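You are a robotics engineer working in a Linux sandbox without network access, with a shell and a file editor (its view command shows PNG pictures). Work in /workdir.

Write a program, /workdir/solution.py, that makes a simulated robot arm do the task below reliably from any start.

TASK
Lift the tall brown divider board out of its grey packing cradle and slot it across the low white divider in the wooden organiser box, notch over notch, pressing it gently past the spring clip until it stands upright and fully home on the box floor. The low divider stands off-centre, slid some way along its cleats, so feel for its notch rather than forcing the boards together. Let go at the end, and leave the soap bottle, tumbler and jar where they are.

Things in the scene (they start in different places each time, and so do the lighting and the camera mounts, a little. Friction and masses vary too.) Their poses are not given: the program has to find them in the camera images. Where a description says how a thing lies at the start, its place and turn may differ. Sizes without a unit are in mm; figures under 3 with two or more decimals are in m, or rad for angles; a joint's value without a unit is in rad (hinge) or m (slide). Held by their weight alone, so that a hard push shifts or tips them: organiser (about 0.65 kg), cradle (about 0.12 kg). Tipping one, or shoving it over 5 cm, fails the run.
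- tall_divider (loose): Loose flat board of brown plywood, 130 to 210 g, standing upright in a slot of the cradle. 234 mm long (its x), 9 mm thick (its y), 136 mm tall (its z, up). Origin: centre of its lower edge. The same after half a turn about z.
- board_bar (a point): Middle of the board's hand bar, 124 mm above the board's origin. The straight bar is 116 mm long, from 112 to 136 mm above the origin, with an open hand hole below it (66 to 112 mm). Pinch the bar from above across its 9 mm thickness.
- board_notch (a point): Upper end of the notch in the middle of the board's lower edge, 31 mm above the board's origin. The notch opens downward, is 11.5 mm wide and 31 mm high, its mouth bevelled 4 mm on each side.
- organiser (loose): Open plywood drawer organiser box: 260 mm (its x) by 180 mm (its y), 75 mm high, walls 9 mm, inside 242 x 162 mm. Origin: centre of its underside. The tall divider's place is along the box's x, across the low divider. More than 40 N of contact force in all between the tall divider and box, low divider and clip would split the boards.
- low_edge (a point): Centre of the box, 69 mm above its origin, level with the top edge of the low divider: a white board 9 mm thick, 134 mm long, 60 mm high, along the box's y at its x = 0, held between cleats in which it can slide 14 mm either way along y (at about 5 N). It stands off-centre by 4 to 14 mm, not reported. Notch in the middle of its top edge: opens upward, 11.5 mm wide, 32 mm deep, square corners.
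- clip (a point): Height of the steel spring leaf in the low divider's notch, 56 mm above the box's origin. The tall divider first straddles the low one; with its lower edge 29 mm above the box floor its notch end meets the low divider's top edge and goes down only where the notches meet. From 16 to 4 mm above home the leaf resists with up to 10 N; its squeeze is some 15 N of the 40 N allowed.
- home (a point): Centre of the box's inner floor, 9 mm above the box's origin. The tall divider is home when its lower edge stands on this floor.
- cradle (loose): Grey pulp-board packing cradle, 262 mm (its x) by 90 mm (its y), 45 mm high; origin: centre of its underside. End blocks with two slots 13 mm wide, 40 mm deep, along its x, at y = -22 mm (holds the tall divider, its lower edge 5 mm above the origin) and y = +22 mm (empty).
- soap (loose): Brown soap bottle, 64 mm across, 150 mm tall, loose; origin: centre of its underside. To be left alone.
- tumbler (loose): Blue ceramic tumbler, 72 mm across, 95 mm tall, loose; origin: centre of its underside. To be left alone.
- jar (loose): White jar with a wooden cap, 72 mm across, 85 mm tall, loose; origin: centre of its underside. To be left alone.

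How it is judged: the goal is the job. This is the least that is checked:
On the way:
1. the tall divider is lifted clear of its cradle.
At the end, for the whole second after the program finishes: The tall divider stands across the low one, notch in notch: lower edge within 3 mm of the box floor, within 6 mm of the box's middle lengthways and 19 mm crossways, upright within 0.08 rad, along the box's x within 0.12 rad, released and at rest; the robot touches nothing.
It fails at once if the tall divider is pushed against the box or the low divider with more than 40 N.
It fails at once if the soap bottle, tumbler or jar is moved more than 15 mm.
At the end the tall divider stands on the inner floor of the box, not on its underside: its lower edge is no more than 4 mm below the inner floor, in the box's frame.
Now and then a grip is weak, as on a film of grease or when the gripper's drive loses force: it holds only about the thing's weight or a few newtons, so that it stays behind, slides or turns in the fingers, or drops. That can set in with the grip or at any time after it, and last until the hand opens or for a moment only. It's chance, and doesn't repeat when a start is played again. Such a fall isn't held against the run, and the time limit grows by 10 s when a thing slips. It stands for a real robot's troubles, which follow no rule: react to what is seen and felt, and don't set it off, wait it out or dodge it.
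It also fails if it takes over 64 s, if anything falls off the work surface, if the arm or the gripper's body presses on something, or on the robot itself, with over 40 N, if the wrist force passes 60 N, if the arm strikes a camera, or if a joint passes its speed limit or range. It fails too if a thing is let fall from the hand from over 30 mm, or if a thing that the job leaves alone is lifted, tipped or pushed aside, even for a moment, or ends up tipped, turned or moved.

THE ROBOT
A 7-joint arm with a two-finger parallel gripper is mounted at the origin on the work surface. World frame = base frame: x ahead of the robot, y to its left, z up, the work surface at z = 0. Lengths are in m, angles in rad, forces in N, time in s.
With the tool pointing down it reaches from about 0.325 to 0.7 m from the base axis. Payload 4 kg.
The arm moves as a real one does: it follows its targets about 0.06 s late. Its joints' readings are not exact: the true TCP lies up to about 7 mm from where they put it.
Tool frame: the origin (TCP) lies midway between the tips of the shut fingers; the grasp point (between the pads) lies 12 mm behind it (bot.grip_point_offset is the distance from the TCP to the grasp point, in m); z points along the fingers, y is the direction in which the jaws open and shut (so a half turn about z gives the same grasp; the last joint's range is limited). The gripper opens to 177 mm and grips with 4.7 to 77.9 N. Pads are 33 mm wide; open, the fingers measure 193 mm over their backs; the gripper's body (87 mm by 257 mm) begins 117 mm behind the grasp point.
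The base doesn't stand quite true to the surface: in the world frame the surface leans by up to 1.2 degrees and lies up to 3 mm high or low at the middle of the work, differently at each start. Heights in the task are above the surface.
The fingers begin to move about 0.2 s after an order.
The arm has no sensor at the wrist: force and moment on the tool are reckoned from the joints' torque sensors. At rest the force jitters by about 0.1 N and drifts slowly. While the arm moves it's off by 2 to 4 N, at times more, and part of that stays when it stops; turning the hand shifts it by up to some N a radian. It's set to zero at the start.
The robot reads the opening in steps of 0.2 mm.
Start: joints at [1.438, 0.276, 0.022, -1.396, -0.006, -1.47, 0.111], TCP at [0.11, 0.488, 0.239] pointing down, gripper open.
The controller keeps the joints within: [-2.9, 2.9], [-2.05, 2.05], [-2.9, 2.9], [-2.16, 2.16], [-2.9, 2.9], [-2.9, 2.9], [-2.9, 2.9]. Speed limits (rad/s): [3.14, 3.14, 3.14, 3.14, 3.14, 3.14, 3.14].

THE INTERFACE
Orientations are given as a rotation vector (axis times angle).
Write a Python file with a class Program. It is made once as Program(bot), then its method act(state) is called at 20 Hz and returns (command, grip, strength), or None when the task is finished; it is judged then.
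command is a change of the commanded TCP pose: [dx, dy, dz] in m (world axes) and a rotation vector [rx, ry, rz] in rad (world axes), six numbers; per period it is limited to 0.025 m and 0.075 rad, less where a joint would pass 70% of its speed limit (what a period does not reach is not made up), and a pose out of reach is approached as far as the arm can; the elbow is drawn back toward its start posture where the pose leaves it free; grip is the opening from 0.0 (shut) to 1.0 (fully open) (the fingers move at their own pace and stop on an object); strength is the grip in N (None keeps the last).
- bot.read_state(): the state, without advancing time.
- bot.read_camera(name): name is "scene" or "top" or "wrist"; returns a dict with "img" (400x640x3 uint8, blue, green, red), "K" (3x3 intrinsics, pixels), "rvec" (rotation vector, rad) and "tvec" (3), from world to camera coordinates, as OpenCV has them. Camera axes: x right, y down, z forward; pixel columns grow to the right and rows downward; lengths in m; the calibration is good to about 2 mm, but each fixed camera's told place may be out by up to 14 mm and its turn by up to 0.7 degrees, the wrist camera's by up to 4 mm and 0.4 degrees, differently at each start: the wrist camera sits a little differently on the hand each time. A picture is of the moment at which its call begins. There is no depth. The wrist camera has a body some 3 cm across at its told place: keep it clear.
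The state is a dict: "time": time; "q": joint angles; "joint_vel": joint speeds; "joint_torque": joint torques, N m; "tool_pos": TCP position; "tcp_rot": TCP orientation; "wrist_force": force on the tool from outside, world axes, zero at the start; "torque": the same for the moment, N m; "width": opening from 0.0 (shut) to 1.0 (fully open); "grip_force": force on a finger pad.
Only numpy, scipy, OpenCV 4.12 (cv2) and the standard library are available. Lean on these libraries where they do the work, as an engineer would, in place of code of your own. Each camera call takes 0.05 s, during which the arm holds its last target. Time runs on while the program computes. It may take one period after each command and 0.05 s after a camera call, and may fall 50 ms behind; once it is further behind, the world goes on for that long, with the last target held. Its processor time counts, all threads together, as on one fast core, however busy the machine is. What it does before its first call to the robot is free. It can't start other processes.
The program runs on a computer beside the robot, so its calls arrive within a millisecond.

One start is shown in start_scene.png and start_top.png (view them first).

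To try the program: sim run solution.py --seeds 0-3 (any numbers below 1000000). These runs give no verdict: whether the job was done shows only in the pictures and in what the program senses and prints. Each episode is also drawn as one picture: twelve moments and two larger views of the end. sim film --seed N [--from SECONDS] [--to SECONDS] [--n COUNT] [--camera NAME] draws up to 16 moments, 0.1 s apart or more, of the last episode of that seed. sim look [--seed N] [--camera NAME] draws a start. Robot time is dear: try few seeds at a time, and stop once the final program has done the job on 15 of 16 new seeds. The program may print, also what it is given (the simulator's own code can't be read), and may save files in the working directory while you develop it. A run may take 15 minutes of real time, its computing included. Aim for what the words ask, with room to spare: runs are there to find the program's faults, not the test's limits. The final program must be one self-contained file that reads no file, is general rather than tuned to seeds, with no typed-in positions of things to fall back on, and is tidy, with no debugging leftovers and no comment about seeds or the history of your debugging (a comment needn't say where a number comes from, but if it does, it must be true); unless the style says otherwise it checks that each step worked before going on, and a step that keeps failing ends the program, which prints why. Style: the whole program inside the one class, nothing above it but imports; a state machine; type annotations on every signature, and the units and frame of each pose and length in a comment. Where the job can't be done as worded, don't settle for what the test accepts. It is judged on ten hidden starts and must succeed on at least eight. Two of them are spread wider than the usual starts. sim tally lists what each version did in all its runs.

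View /workdir/start_scene.png

View /workdir/start_top.png

```bash
cd /workdir; ls -la; sim --help; nproc; python3 -c "import sys,scipy,numpy;print(sys.version,scipy.__version__,numpy.__version__)"; pip list 2>/dev/null
```

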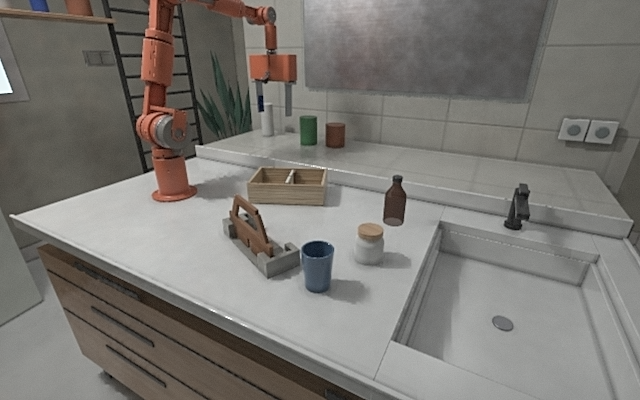

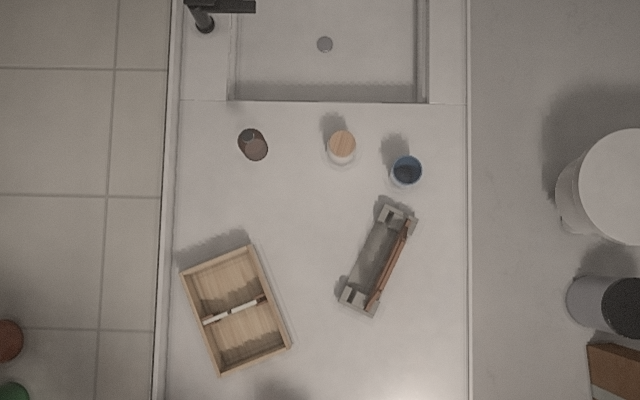

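```text
total 652
drwxr-xr-x  3 agent agent   4096 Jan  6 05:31 .
drwxr-xr-x 23 root  root    4096 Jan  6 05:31 ..
drwxr-xr-x  2 agent agent   4096 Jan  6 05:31 pics
-rw-r--r--  1 agent agent 349543 Jan  1  1970 start_scene.png
-rw-r--r--  1 agent agent 299465 Jan  1  1970 start_top.png
usage: sim [-h] {run,look,film,tally} ...

positional arguments:
  {run,look,film,tally}

options:
  -h, --help            show this help message and exit
4
3.13.15 (main, Aug  5 2026, 12:25:43) [GCC 15.3.0] 1.16.1 2.3.5
```

```bash
cd /workdir; for c in run look film tally; do sim $c --help; done; ls pics; for s in 0 1 2 3 4 5; do sim look --seed $s --camera top; done; sim look --seed 0 --camera wrist; ls pics
```

```text
usage: sim run [-h] [--seeds SEEDS] [--film] program

positional arguments:
  program

options:
  -h, --help     show this help message and exit
  --seeds SEEDS
  --film
usage: sim look [-h] [--seed SEED] [--camera CAMERA]

options:
  -h, --help       show this help message and exit
  --seed SEED
  --camera CAMERA
usage: sim film [-h] [--seed SEED] [--from START] [--to STOP] [--n N]
                [--camera CAMERA]

options:
  -h, --help       show this help message and exit
  --seed SEED
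  --from START
  --to STOP
  --n N
  --camera CAMERA
usage: sim tally [-h] [program]

positional arguments:
  program

options:
  -h, --help  show this help message and exit
picture: /workdir/pics/look_1.png
picture: /workdir/pics/look_2.png
picture: /workdir/pics/look_3.png
picture: /workdir/pics/look_4.png
picture: /workdir/pics/look_5.png
picture: /workdir/pics/look_6.png
picture: /workdir/pics/look_7.png
look_1.png
look_2.png
look_3.png
look_4.png
look_5.png
look_6.png
look_7.png
```

```bash
cd /workdir; python3 -c "
import cv2,numpy as np
I=[cv2.imread(f'pics/look_{i}.png') for i in range(1,8)]
print([i.shape for i in I])
cv2.imwrite('m.png',np.vstack([np.hstack(I[i:i+2]) for i in (0,2,4)]))"
```

View /workdir/m.png

View /workdir/pics/look_7.png

```text
[(400, 640, 3), (400, 640, 3), (400, 640, 3), (400, 640, 3), (400, 640, 3), (400, 640, 3), (400, 640, 3)]
```

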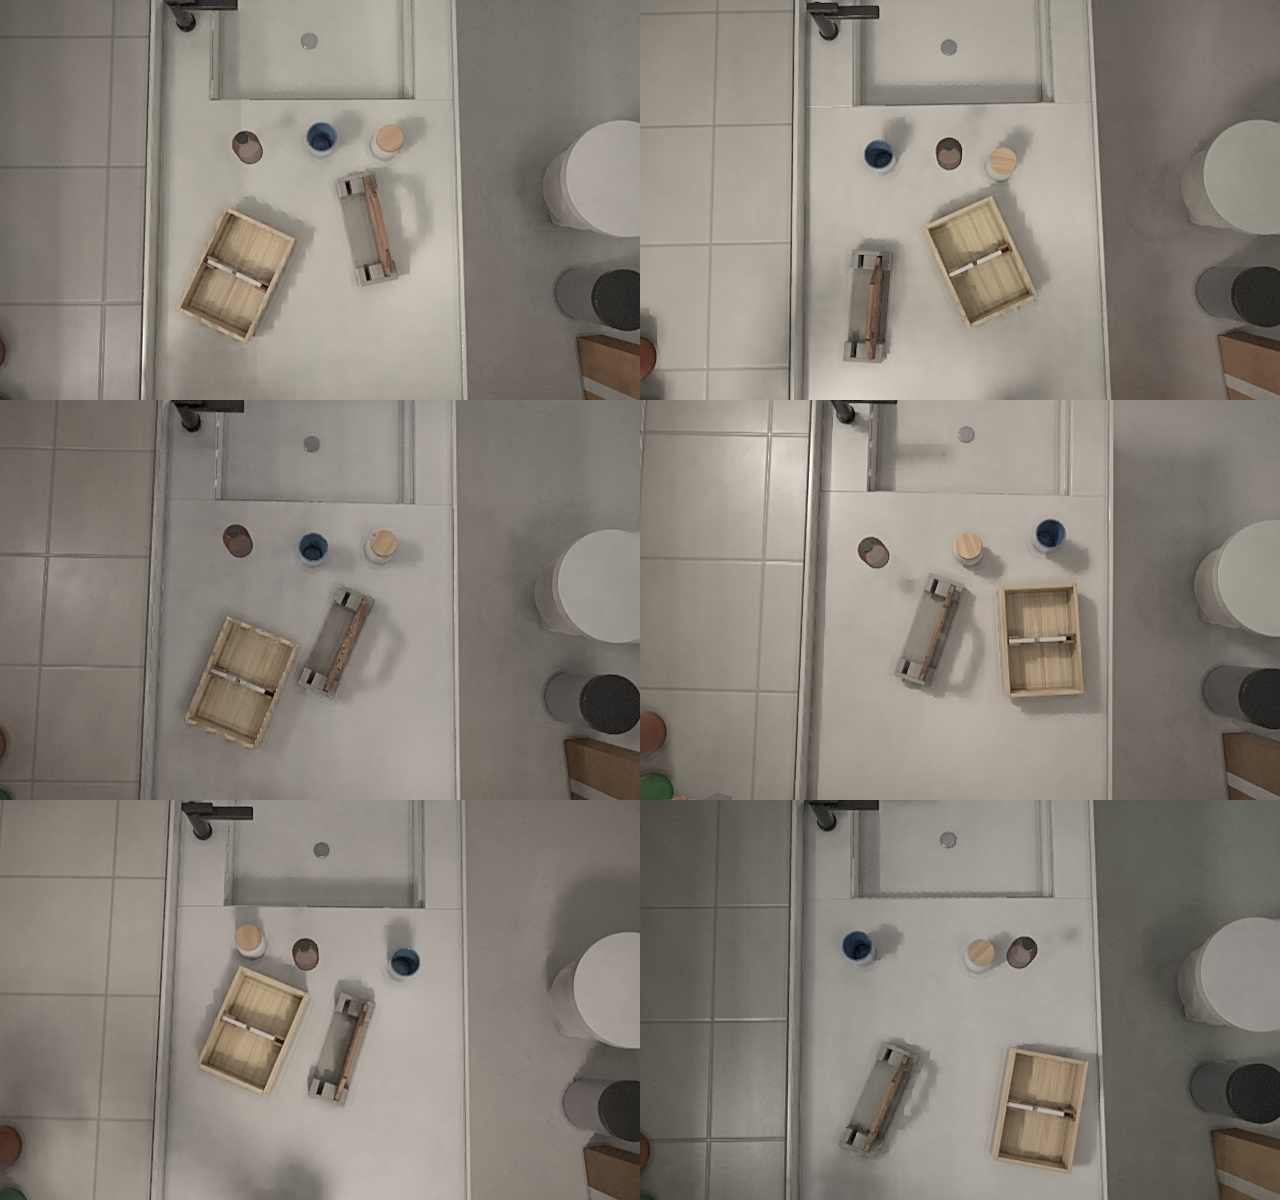

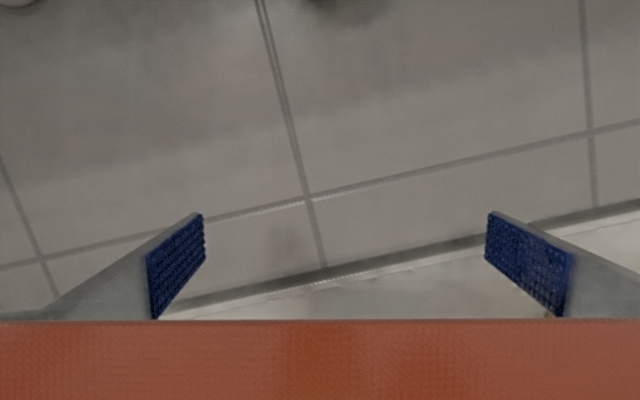

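```bash
cd /workdir; mkdir -p d; cat > grab.py <<'E'
import pickle,numpy as np,glob,cv2
from scipy.spatial.transform import Rotation as R
class Program:
    def __init__(s,bot):
        s.bot=bot
    def act(s,st):
        d={n:s.bot.read_camera(n) for n in('top','scene','wrist')}
        d['st']=st
        import hashlib
        h=hashlib.md5(d['top']['img'].tobytes()).hexdigest()[:6]
        pickle.dump(d,open(f'/workdir/d/start_{h}.pkl','wb'))
        np.set_printoptions(precision=4,suppress=True)
        print(h,st,s.bot.grip_point_offset,[a for a in dir(s.bot) if a[0]!='_'])
        for n in('top','scene','wrist'):
            c=d[n];Rc=R.from_rotvec(np.ravel(c['rvec'])).as_matrix();p=-Rc.T@np.ravel(c['tvec'])
            print(n,c['K'].ravel(),p,Rc)
        Rt=R.from_rotvec(st['tcp_rot']).as_matrix()
        print(Rt,Rt.T@(p-st['tool_pos']),Rt.T@Rc.T)
E
time sim run grab.py --seeds 0-5; ls d
```

```text
seed 0: ran (1.45 s)
  peaks (forces smoothed over 0.04 s; joint_speed as a share of its limit): {'wrist_N': 0.02, 'joint_speed': 0.0}
  printed:
    13bca0 {'time': 0.0, 'q': array([ 1.4396,  0.2799,  0.0261, -1.3963, -0.0061, -1.4678,  0.1121]), 'joint_vel': array([-0.0032, -0.0012, -0.0023,  0.0008,  0.0013,  0.0045,  0.0006]), 'joint_torque': array([ -0.0506, -21.7929,  -0.9984,  15.3315,  -1.6095,  -0.1022,
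             0.0145]), 'tool_pos': array([0.1077, 0.4892, 0.2363]), 'tcp_rot': array([ 2.4488,  1.9667, -0.0038]), 'wrist_force': array([0., 0., 0.]), 'torque': array([-0.0019, -0.0012, -0.0029]), 'grip_force': 0.0, 'width': 0.9998647125140925} 0.0115 ['MotionError', 'grip_point_offset', 'read_camera', 'read_state']
    top [504.6622   0.     314.7446   0.     504.6622 209.9814   0.       0.
       1.    ] [ 0.5219 -0.0233  1.2421] [[-0.013  -0.9999 -0.0096]
     [-0.9962  0.0138 -0.0866]
     [ 0.0867  0.0085 -0.9962]]
    scene [316.7886   0.     323.87     0.     316.7886 198.0355   0.       0.
       1.    ] [ 0.9747 -0.7024  0.5056] [[ 0.8836  0.4681  0.0047]
     [ 0.2147 -0.3962 -0.8927]
     [-0.416   0.7898 -0.4506]]
    wrist [364.1059   0.     317.8745   0.     364.1059 197.5469   0.       0.
       1.    ] [0.1064 0.5588 0.4597] [[ 0.9762 -0.2167  0.    ]
     [-0.2122 -0.9559  0.2032]
     [-0.044  -0.1984 -0.9791]]
    [[ 0.2158  0.9764 -0.0014]
     [ 0.9764 -0.2158 -0.0021]
     [-0.0024 -0.0009 -1.    ]] [ 0.0671 -0.0164 -0.2236] [[-0.0009 -0.9796 -0.2009]
     [ 1.     -0.0011  0.0007]
     [-0.0009 -0.2009  0.9796]]
seed 1: ran (1.45 s)
  peaks (forces smoothed over 0.04 s; joint_speed as a share of its limit): {'wrist_N': 0.43, 'joint_speed': 0.0}
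  printed:
    61bc33 {'time': 0.0, 'q': array([ 1.44  ,  0.2798,  0.0262, -1.3964, -0.004 , -1.4679,  0.1107]), 'joint_vel': array([-0.0062,  0.0003,  0.0008,  0.0045,  0.0005,  0.0017,  0.0038]), 'joint_torque': array([ -0.4744, -21.3575,  -1.1916,  15.3926,  -1.0485,  -0.0047,
             0.0133]), 'tool_pos': array([0.1066, 0.4893, 0.2362]), 'tcp_rot': array([-2.4473, -1.9688,  0.0062]), 'wrist_force': array([0., 0., 0.]), 'torque': array([ 0.0029, -0.0065,  0.0019]), 'grip_force': 0.0, 'width': 0.9998647125140925} 0.0115 ['MotionError', 'grip_point_offset', 'read_camera', 'read_state']
    top [504.6622   0.     314.7446   0.     504.6622 209.9814   0.       0.
       1.    ] [0.5149 0.0055 1.2559] [[-0.02   -0.9998 -0.0065]
     [-0.9965  0.0204 -0.0807]
     [ 0.0808  0.0048 -0.9967]]
    scene [316.7886   0.     323.87     0.     316.7886 198.0355   0.       0.
       1.    ] [ 0.9884 -0.7153  0.4592] [[ 0.886   0.4637 -0.0049]
     [ 0.1877 -0.3683 -0.9106]
     [-0.424   0.8058 -0.4133]]
    wrist [364.1059   0.     317.8745   0.     364.1059 197.5469   0.       0.
       1.    ] [0.1057 0.5588 0.4597] [[ 0.9766 -0.2152 -0.0021]
     [-0.2103 -0.9562  0.2035]
     [-0.0458 -0.1983 -0.9791]]
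    [[ 0.2142  0.9768 -0.0035]
     [ 0.9768 -0.2142 -0.002 ]
     [-0.0027 -0.003  -1.    ]] [ 0.0671 -0.0164 -0.2236] [[-0.001  -0.9796 -0.2009]
     [ 1.     -0.0012  0.0007]
     [-0.0009 -0.2009  0.9796]]
seed 2: ran (1.45 s)
  peaks (forces smoothed over 0.04 s; joint_speed as a share of its limit): {'wrist_N': 0.02, 'joint_speed': 0.0}
  printed:
    f14dc8 {'time': 0.0, 'q': array([ 1.4384,  0.2757,  0.0261, -1.3963, -0.0041, -1.4677,  0.1125]), 'joint_vel': array([ 0.0017,  0.0007,  0.0019, -0.0017,  0.0015,  0.0006,  0.0003]), 'joint_torque': array([  0.237 , -29.0185,  -0.6994,  15.3345,  -0.9936,  -0.1193,
             0.0092]), 'tool_pos': array([0.1074, 0.4892, 0.2382]), 'tcp_rot': array([-2.4485, -1.9627,  0.0012]), 'wrist_force': array([0., 0., 0.]), 'torque': array([ 0.0007,  0.0038, -0.002 ]), 'grip_force': 0.0, 'width': 0.9998647125140925} 0.0115 ['MotionError', 'grip_point_offset', 'read_camera', 'read_state']
    top [504.6622   0.     314.7446   0.     504.6622 209.9814   0.       0.
       1.    ] [ 0.5081 -0.0003  1.2677] [[ 0.0132 -0.9999  0.0102]
     [-0.9949 -0.0142 -0.0995]
     [ 0.0996 -0.0089 -0.995 ]]
    scene [316.7886   0.     323.87     0.     316.7886 198.0355   0.       0.
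       1.    ] [ 0.9895 -0.6909  0.4799] [[ 0.8783  0.478  -0.0109]
     [ 0.2055 -0.3981 -0.894 ]
     [-0.4317  0.7829 -0.4479]]
    wrist [364.1059   0.     317.8745   0.     364.1059 197.5469   0.       0.
       1.    ] [0.1067 0.5577 0.462 ] [[ 0.9758 -0.2185 -0.0024]
     [-0.2136 -0.9564  0.1993]
     [-0.0459 -0.194  -0.9799]]
    [[ 0.2176  0.976  -0.0028]
     [ 0.976  -0.2176  0.0023]
     [ 0.0016 -0.0033 -1.    ]] [ 0.0671 -0.0164 -0.2236] [[-0.0009 -0.9796 -0.2009]
     [ 1.     -0.0011  0.0006]
     [-0.0008 -0.2009  0.9796]]
seed 3: ran (1.45 s)
  peaks (forces smoothed over 0.04 s; joint_speed as a share of its limit): {'wrist_N': 0.32, 'joint_speed': 0.0}
  printed:
    2905b3 {'time': 0.0, 'q': array([ 1.436 ,  0.2757,  0.0259, -1.4001, -0.0042, -1.4677,  0.1132]), 'joint_vel': array([-0.0029,  0.0013, -0.0033, -0.002 , -0.0027, -0.0024, -0.0005]), 'joint_torque': array([  0.8306, -28.7781,  -0.6418,  11.6436,  -0.8904,  -0.119 ,
             0.0185]), 'tool_pos': array([0.1086, 0.4873, 0.2368]), 'tcp_rot': array([-2.4538, -1.9605,  0.0052]), 'wrist_force': array([0., 0., 0.]), 'torque': array([-0.0019, -0.0026, -0.004 ]), 'grip_force': 0.0, 'width': 0.9998647125140925} 0.0115 ['MotionError', 'grip_point_offset', 'read_camera', 'read_state']
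    top [504.6622   0.     314.7446   0.     504.6622 209.9814   0.       0.
       1.    ] [ 0.4995 -0.0063  1.2634] [[ 0.0238 -0.9997 -0.0094]
     [-0.9963 -0.023  -0.0824]
     [ 0.0821  0.0113 -0.9966]]
    scene [316.7886   0.     323.87     0.     316.7886 198.0355   0.       0.
       1.    ] [ 0.9833 -0.7006  0.4917] [[ 0.8765  0.4811  0.0153]
     [ 0.2367 -0.4032 -0.884 ]
     [-0.4191  0.7785 -0.4673]]
    wrist [364.1059   0.     317.8745   0.     364.1059 197.5469   0.       0.
       1.    ] [0.1081 0.5567 0.4603] [[ 0.9751 -0.2216 -0.0018]
     [-0.2167 -0.9549  0.203 ]
     [-0.0467 -0.1976 -0.9792]]
    [[ 0.2207  0.9753 -0.0031]
     [ 0.9753 -0.2207 -0.0015]
     [-0.0021 -0.0027 -1.    ]] [ 0.0671 -0.0164 -0.2236] [[-0.0009 -0.9796 -0.2009]
     [ 1.     -0.0011  0.0007]
     [-0.0009 -0.2009  0.9796]]
seed 4: ran (1.45 s)
  peaks (forces smoothed over 0.04 s; joint_speed as a share of its limit): {'wrist_N': 0.48, 'joint_speed': 0.0}
  printed:
    cf6cd8 {'time': 0.0, 'q': array([ 1.44  ,  0.2757,  0.0262, -1.3963, -0.004 , -1.4679,  0.1109]), 'joint_vel': array([-0.0021, -0.0016, -0.0024,  0.0019, -0.0005, -0.0005, -0.0013]), 'joint_torque': array([ -0.3097, -28.3128,  -1.0836,  15.4262,  -1.0383,   0.0255,
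             0.0068]), 'tool_pos': array([0.1066, 0.4893, 0.2382]), 'tcp_rot': array([-2.4454, -1.9666,  0.0016]), 'wrist_force': array([0., 0., 0.]), 'torque': array([ 0.0075, -0.0054,  0.0081]), 'grip_force': 0.0, 'width': 0.9998647125140925} 0.0115 ['MotionError', 'grip_point_offset', 'read_camera', 'read_state']
    top [504.6622   0.     314.7446   0.     504.6622 209.9814   0.       0.
       1.    ] [ 0.5116 -0.0057  1.2584] [[ 0.0066 -0.9999 -0.0125]
     [-0.9961 -0.0054 -0.0885]
     [ 0.0884  0.013  -0.996 ]]
    scene [316.7886   0.     323.87     0.     316.7886 198.0355   0.       0.
       1.    ] [ 0.9957 -0.6734  0.4979] [[ 0.8685  0.495  -0.0272]
     [ 0.1943 -0.3903 -0.9   ]
     [-0.4561  0.7763 -0.4351]]
    wrist [364.1059   0.     317.8745   0.     364.1059 197.5469   0.       0.
       1.    ] [0.1057 0.5579 0.462 ] [[ 0.9765 -0.2155 -0.0024]
     [-0.2107 -0.957   0.1995]
     [-0.0453 -0.1943 -0.9799]]
    [[ 0.2145  0.9767 -0.003 ]
     [ 0.9767 -0.2145  0.0021]
     [ 0.0014 -0.0033 -1.    ]] [ 0.0671 -0.0164 -0.2236] [[-0.001  -0.9796 -0.2009]
     [ 1.     -0.0011  0.0007]
     [-0.0009 -0.2009  0.9796]]
seed 5: ran (1.45 s)
  peaks (forces smoothed over 0.04 s; joint_speed as a share of its limit): {'wrist_N': 0.03, 'joint_speed': 0.0}
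  printed:
    cc851d {'time': 0.0, 'q': array([ 1.4394,  0.2799,  0.0261, -1.3964, -0.004 , -1.4677,  0.1119]), 'joint_vel': array([-0.0016, -0.0027,  0.0009,  0.0002,  0.0008, -0.0036, -0.0018]), 'joint_torque': array([ -0.0393, -21.9758,  -1.015 ,  15.2943,  -1.0336,  -0.1425,
             0.0166]), 'tool_pos': array([0.1069, 0.4893, 0.2362]), 'tcp_rot': array([-2.4491, -1.9665,  0.0061]), 'wrist_force': array([0., 0., 0.]), 'torque': array([-0.0006,  0.0017,  0.0027]), 'grip_force': 0.0, 'width': 0.9998647125140925} 0.0115 ['MotionError', 'grip_point_offset', 'read_camera', 'read_state']
    top [504.6622   0.     314.7446   0.     504.6622 209.9814   0.       0.
       1.    ] [ 0.5087 -0.008   1.2434] [[-0.0216 -0.9998  0.0003]
     [-0.9963  0.0215 -0.0836]
     [ 0.0836 -0.0021 -0.9965]]
    scene [316.7886   0.     323.87     0.     316.7886 198.0355   0.       0.
       1.    ] [ 0.9848 -0.7123  0.4802] [[ 0.8847  0.4656  0.0219]
     [ 0.2177 -0.3711 -0.9027]
     [-0.4122  0.8035 -0.4296]]
    wrist [364.1059   0.     317.8745   0.     364.1059 197.5469   0.       0.
       1.    ] [0.1062 0.5588 0.4597] [[ 0.9762 -0.217  -0.0021]
     [-0.212  -0.9559  0.2034]
     [-0.0462 -0.1981 -0.9791]]
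    [[ 0.216   0.9764 -0.0035]
     [ 0.9764 -0.216  -0.0019]
     [-0.0026 -0.003  -1.    ]] [ 0.0671 -0.0164 -0.2236] [[-0.001  -0.9796 -0.2009]
     [ 1.     -0.0011  0.0007]
     [-0.0009 -0.2009  0.9796]]
6 run
start_13bca0.pkl
start_2905b3.pkl
start_61bc33.pkl
start_cc851d.pkl
start_cf6cd8.pkl
start_f14dc8.pkl

real	0m4.807s
user	0m0.025s
sys	0m0.004s
```

```bash
cd /workdir; cat > v1.py <<'E'
import pickle,glob,cv2,numpy as np
T=[];C=[]
for f in sorted(glob.glob('d/start*')):
    d=pickle.load(open(f,'rb'));I=d['top']['img'][100:400,150:470]
    T.append(cv2.resize(I,None,fx=1.6,fy=1.6))
    F=cv2.GaussianBlur(I.astype('f4'),(0,0),.7)+2;L=np.log(F);L-=np.median(L.reshape(-1,3),0)
    a=L[...,2]-L[...,0];b=L[...,2]-L[...,1]
    C.append(cv2.resize(np.clip(np.dstack([a*0,a*300,(b-.4*a)*1500]),0,255).astype('u1'),None,fx=1.6,fy=1.6))
cv2.imwrite('m.png',np.vstack([np.hstack(C[:3]),np.hstack(C[3:])]))
S=[]
for f in sorted(glob.glob('d/start*'))[:4]:
    d=pickle.load(open(f,'rb'));S.append(cv2.resize(d['scene']['img'][140:310,170:430],None,fx=3,fy=3,interpolation=cv2.INTER_CUBIC))
cv2.imwrite('m2.png',np.vstack([np.hstack(S[:2]),np.hstack(S[2:])]))
E
python3 v1.py
```

View /workdir/m.png

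View /workdir/m2.png

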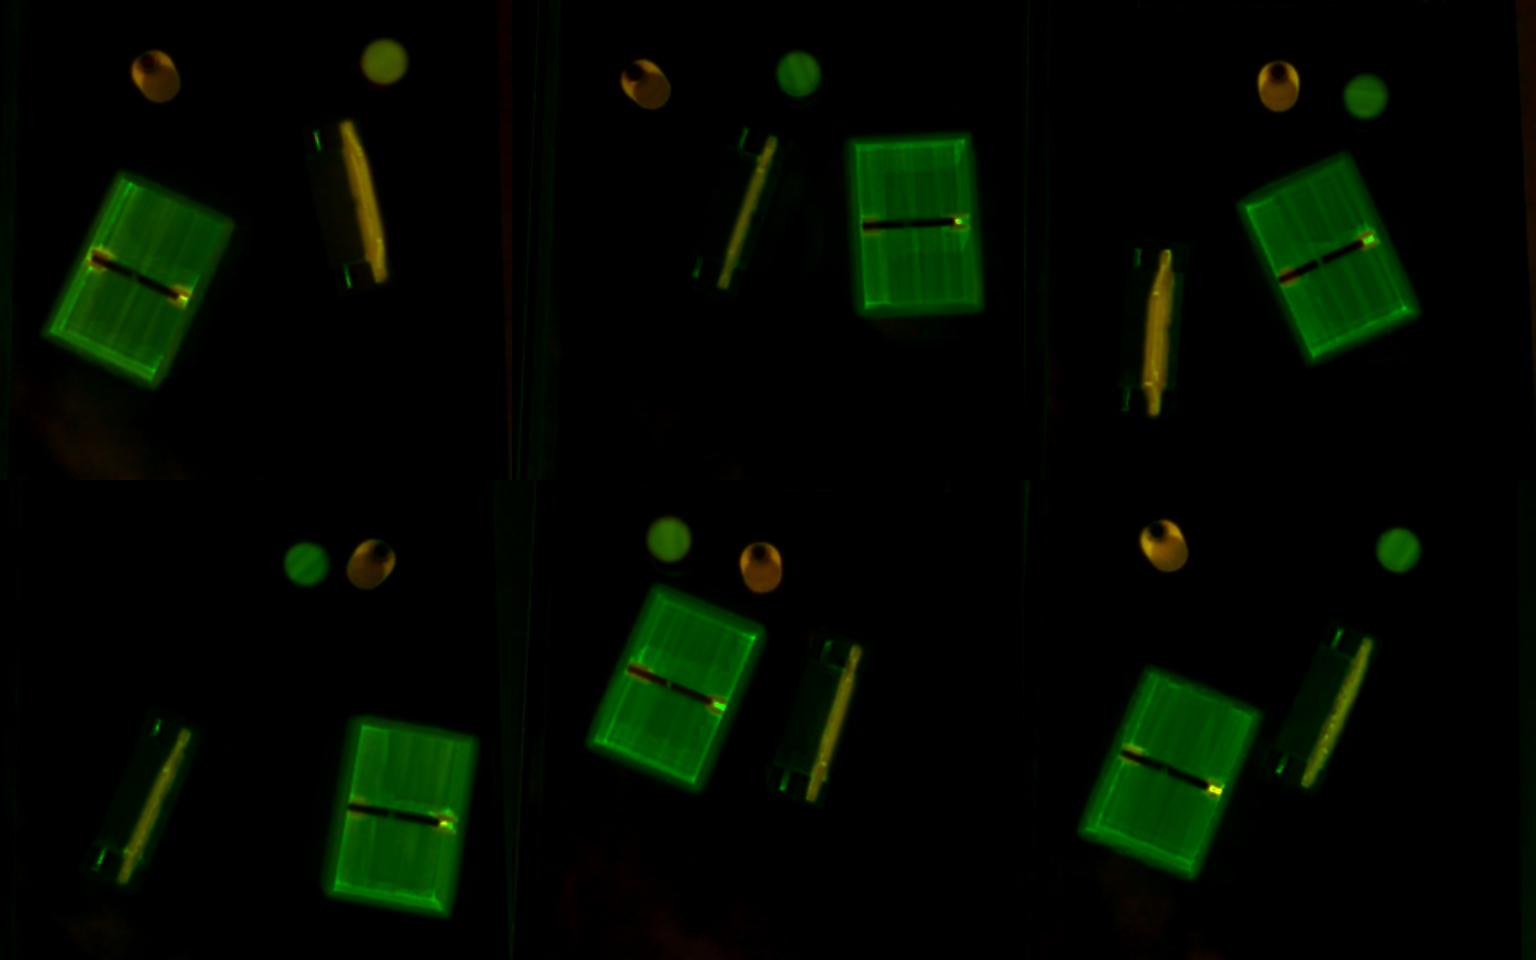

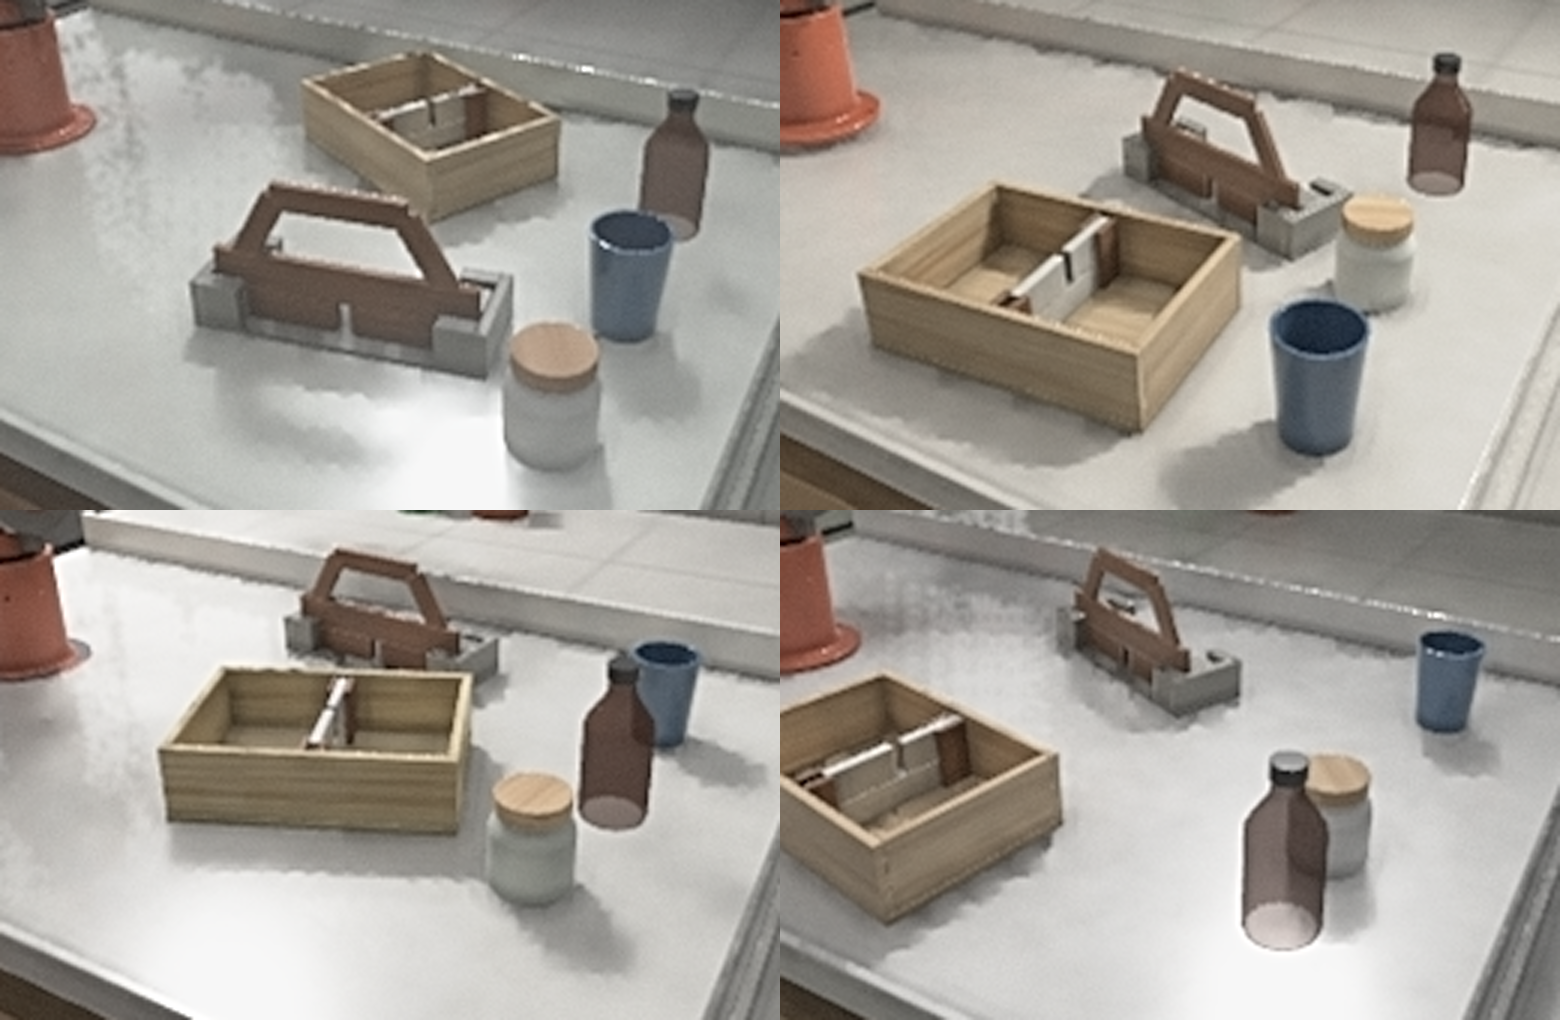

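```bash
cd /workdir; cat > ex1.py <<'E'
import pickle,numpy as np,cv2,hashlib
from scipy.spatial.transform import Rotation as R
def down(y): return R.from_euler('z',y)*R.from_euler('x',np.pi)
def back(c,uv,z):
    Rc=R.from_rotvec(np.ravel(c['rvec'])).as_matrix();p=-Rc.T@np.ravel(c['tvec'])
    r=np.c_[uv,np.ones(len(uv))]@np.linalg.inv(c['K']).T@Rc
    return p+r*((z-p[2])/r[:,2:3])
def coarse(c):
    L=np.log(cv2.GaussianBlur(c['img'].astype('f4'),(0,0),.7)+2);L-=np.median(L[100:,170:450].reshape(-1,3),0)
    a=L[...,2]-L[...,0]
    n,lab,st,_=cv2.connectedComponentsWithStats((a>.22).astype('u1'))
    box=brd=None
    for i in range(1,n):
        if st[i,4]<150: continue
        uv=np.argwhere(lab==i)[:,::-1]
        P=back(c,uv,.075)[:,:2]
        (x,y),(w,h),an=cv2.minAreaRect((P*1000).astype('f4'))
        if w<h:w,h,an=h,w,an+90
        an=np.radians((an+90)%180-90)
        if abs(y)>380:continue
        if 240<w<300 and 160<h<220: box=(x/1e3,y/1e3,an)
        if 200<w<260 and h<60: brd=(x/1e3,y/1e3,an)
    return box,brd
class Program:
    def __init__(s,bot):
        s.bot=bot;s.g=s.run();s.log=[];s.pics=[];s.grip=1.
    def act(s,st):
        s.st=st
        if not s.log: s.p=np.array(st['tool_pos']);s.r=R.from_rotvec(st['tcp_rot'])
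        s.log.append((st,s.p.copy(),s.r.as_rotvec()))
        try: return next(s.g)
        except StopIteration:
            pickle.dump((s.log,s.pics),open(f'/workdir/d/ex_{s.h}.pkl','wb'));print(s.h)
    def move(s,p,yaw,T):
        p0,r0=s.p.copy(),s.r;d=(down(yaw)*r0.inv()).as_rotvec();n=int(T*20);u0=0
        for i in range(1,n+1):
            t=i/n;u=t*t*(3-2*t);dp=(p-p0)*(u-u0);dr=d*(u-u0);u0=u
            s.p=s.p+dp;s.r=R.from_rotvec(dr)*s.r
            yield np.r_[dp,dr],s.grip,40.
    def wait(s,T):
        for i in range(int(T*20)): yield np.zeros(6),s.grip,40.
    def pic(s,n):
        yield from s.wait(.4)
        s.pics.append((n,s.bot.read_state(),s.p.copy(),s.r.as_rotvec(),s.bot.read_camera('wrist')))
        print(n,np.round((s.st['tool_pos']-s.p)*1e3,1),np.round((R.from_rotvec(s.st['tcp_rot'])*s.r.inv()).as_rotvec()*1e3,1),np.round(s.st['wrist_force'],1),s.st['width']*177,s.st['grip_force'])
    def run(s):
        c=s.bot.read_camera('top');s.h=hashlib.md5(c['img'].tobytes()).hexdigest()[:6]
        box,brd=coarse(c);print(box,brd)
        def at(o,dx,dy,z): return np.array([o[0]+dx*np.cos(o[2])-dy*np.sin(o[2]),o[1]+dx*np.sin(o[2])+dy*np.cos(o[2]),z])
        yield from s.move(at(box,-.02,0,.23),box[2],2.5);yield from s.pic('box')
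        yield from s.move(at(box,-.02,-.06,.23),box[2],.8);yield from s.pic('box')
        yield from s.move(at(box,-.02,.04,.23),box[2],.8);yield from s.pic('box')
        yield from s.move(at(box,-.02,0,.23),box[2],.8)
        yield from s.move(at(box,-.02,0,.17),box[2],.8);yield from s.pic('box')
        yield from s.move(at(box,-.02,0,.23),box[2],.8)
        yield from s.move(at(brd,-.02,0,.23),brd[2],1.8);yield from s.pic('brd')
        yield from s.move(at(brd,-.02,-.07,.23),brd[2],.8);yield from s.pic('brd')
        yield from s.move(at(brd,-.02,.07,.23),brd[2],1.);yield from s.pic('brd')
        s.grip=.4
        yield from s.move(at(brd,0,0,.17),brd[2],1.);yield from s.pic('brd')
        s.grip=0
        yield from s.wait(1.);yield from s.pic('shut')
E
sim run ex1.py --seeds 0-3; ls pics
```

```text
seed 0: ran (17.5 s)
  peaks (forces smoothed over 0.04 s; joint_speed as a share of its limit): {'wrist_N': 1.71, 'joint_speed': 0.35}
  printed:
    (0.47895394897460936, 0.17268563842773438, np.float64(-0.4343940643572227)) (0.5863679809570312, -0.15925018310546876, np.float64(0.1694548429223835))
    box [2.7 0.4 2.2] [-1.8 -2.  -2.1] [ 3.5 -5.  -0. ] 176.97605411499435 0.0
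    box [ 2.8 -0.   2.1] [-0.9 -3.6 -1.3] [ 2.3 -3.7 -0.5] 176.97605411499435 0.0
    box [ 3.1 -0.6  1.6] [-2.2 -1.8 -3.5] [ 1.5 -6.2  0. ] 176.97605411499435 0.0
    box [ 2.3 -1.5  1.6] [-2.4 -0.8 -4.3] [ 3.5 -4.8 -0.4] 176.97605411499435 0.0
    brd [ 3.2 -0.2  3.1] [-0.8 -4.2 -0.3] [ 1.6 -1.9 -0.6] 176.97605411499435 0.0
    brd [ 3.7 -0.4  1.8] [-0.5 -3.2 -1.5] [ 3.8 -2.7 -1.4] 176.97605411499435 0.0
    brd [ 2.5 -1.   2.3] [-0.5 -2.5 -4.6] [ 2.8 -4.6 -0.4] 176.97605411499435 0.0
    brd [ 2.9 -0.9  2. ] [-0.5 -3.  -2.7] [ 2.  -3.  -2.1] 70.86385569334837 0.0
    shut [ 2.4 -1.5  2.2] [-0.5 -2.6 -4.3] [ 1.3 -1.9 -1.4] 0.36717023675310034 0.0
    13bca0
seed 1: ran (17.5 s)
  peaks (forces smoothed over 0.04 s; joint_speed as a share of its limit): {'wrist_N': 3.0, 'joint_speed': 0.33}
  printed:
    (0.48929031372070314, -0.04489971923828125, np.float64(0.40475734248238493)) (0.39079214477539065, 0.20425779724121093, np.float64(-0.11775912444890574))
    box [4.6 0.1 2.7] [-1.7 -4.7 -2.2] [-3.8  0.8 -0.1] 176.97605411499435 0.0
    box [ 4.5 -1.5  2.3] [-2.1 -3.8 -4.9] [-2.   0.9 -1.3] 176.97605411499435 0.0
    box [ 3.3 -1.2  2.3] [-1.8 -3.2 -5.7] [-1.9  0.9  2. ] 176.97605411499435 0.0
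    box [ 3.3 -1.5  1.4] [-1.5 -1.9 -6. ] [-3.9  0.4  1.1] 176.97605411499435 0.0
    brd [ 3.4 -2.   2.5] [-4.5 -2.8 -6.5] [-1.7  2.2  0.6] 176.97605411499435 0.0
    brd [ 3.  -0.6  2.4] [-2.6 -2.6 -2.5] [-3.6  0.3 -2.1] 176.97605411499435 0.0
    brd [ 3.7 -1.6  2.4] [-3.9 -3.5 -6. ] [-2.7  1.8  0.8] 176.97605411499435 0.0
    brd [ 3.1 -1.7  2.5] [-3.2 -2.2 -5.9] [-2.4  2.4 -0.4] 70.86385569334837 0.0
    shut [ 3.4 -1.5  2.3] [-3.2 -2.5 -5.9] [-4.7  0.7 -0.5] 0.36717023675310034 0.0
    61bc33
seed 2: ran (17.5 s)
  peaks (forces smoothed over 0.04 s; joint_speed as a share of its limit): {'wrist_N': 1.71, 'joint_speed': 0.15}
  printed:
    (0.4551196899414062, 0.1588232116699219, np.float64(-0.3624354517032817)) (0.5447852783203125, -0.08622677612304687, np.float64(-0.40272748109952655))
    box [3.1 0.4 0.4] [-2.3  1.9 -0.4] [-1.5 -1.1 -2.3] 176.97605411499435 0.0
    box [ 2.4 -0.7  0.2] [-2.5  2.6 -0.1] [-1.5 -1.8  2. ] 176.97605411499435 0.0
    box [ 3.4 -0.6 -0.3] [-3.   2.8 -1.7] [-2.9 -1.   0.7] 176.97605411499435 0.0
    box [ 2.4 -1.1 -0.4] [-2.1  4.1 -2.3] [-3.   0.4  0. ] 176.97605411499435 0.0
    brd [ 3.9 -0.2 -0.2] [-2.1  3.   0.6] [-2.5 -2.1 -0.5] 176.97605411499435 0.0
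    brd [ 2.8 -0.5  0.3] [-2.4  2.8  0. ] [ 0.5 -1.9  1.3] 176.97605411499435 0.0
    brd [ 2.6 -0.8  0.3] [-2.5  2.5 -2.1] [-1.8 -2.   0.2] 176.97605411499435 0.0
    brd [ 2.5 -0.6 -0.2] [-1.3  3.4 -1.4] [-0.4 -1.9 -1. ] 70.86385569334837 0.0
    shut [ 2.5 -1.4  0.3] [-2.4  2.9 -2.4] [-2.6  0.6  1.1] 0.36717023675310034 0.0
    f14dc8
seed 3: stopped at 8.35 s: the program stopped with an error, or used up its computing time (8.35 s)
  peaks (forces smoothed over 0.04 s; joint_speed as a share of its limit): {'wrist_N': 1.78, 'joint_speed': 0.39}
  printed:
    Traceback (most recent call last):
      File "/workdir/ex1.py", line 31, in act
        try: return next(s.g)
                    ~~~~^^^^^
      File "/workdir/ex1.py", line 56, in run
        yield from s.move(at(brd,-.02,0,.23),brd[2],1.8);yield from s.pic('brd')
                          ~~^^^^^^^^^^^^^^^^
      File "/workdir/ex1.py", line 49, in at
        def at(o,dx,dy,z): return np.array([o[0]+dx*np.cos(o[2])-dy*np.sin(o[2]),o[1]+dx*np.sin(o[2])+dy*np.cos(o[2]),z])
                                            ~^^^
    TypeError: 'NoneType' object is not subscriptable
    (0.53432568359375, -0.198594970703125, np.float64(0.081936803145817)) None
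    box [2.1 2.1 1.7] [-2.1 -0.9  3.9] [-0.5 -1.9 -2.7] 176.97605411499435 0.0
    box [2.4 1.6 1.2] [-2.2 -0.6  3.8] [-0.7 -1.3 -1.2] 176.97605411499435 0.0
    box [1.5 0.8 1.6] [-2.6 -2.2  1. ] [ 1.4 -1.9 -2.5] 176.97605411499435 0.0
    box [1.3 0.4 0.4] [-2.  -0.3  0.7] [-0.6 -3.1 -2.8] 176.97605411499435 0.0
seed 0 drawn, picture: /workdir/pics/film_10_0.png
seed 1 drawn, picture: /workdir/pics/film_10_1.png
seed 2 drawn, picture: /workdir/pics/film_10_2.png
seed 3 drawn, picture: /workdir/pics/film_10_3.png
4 run
film_10_0.png
film_10_1.png
film_10_2.png
film_10_3.png
look_1.png
look_2.png
look_3.png
look_4.png
look_5.png
look_6.png
look_7.png
```

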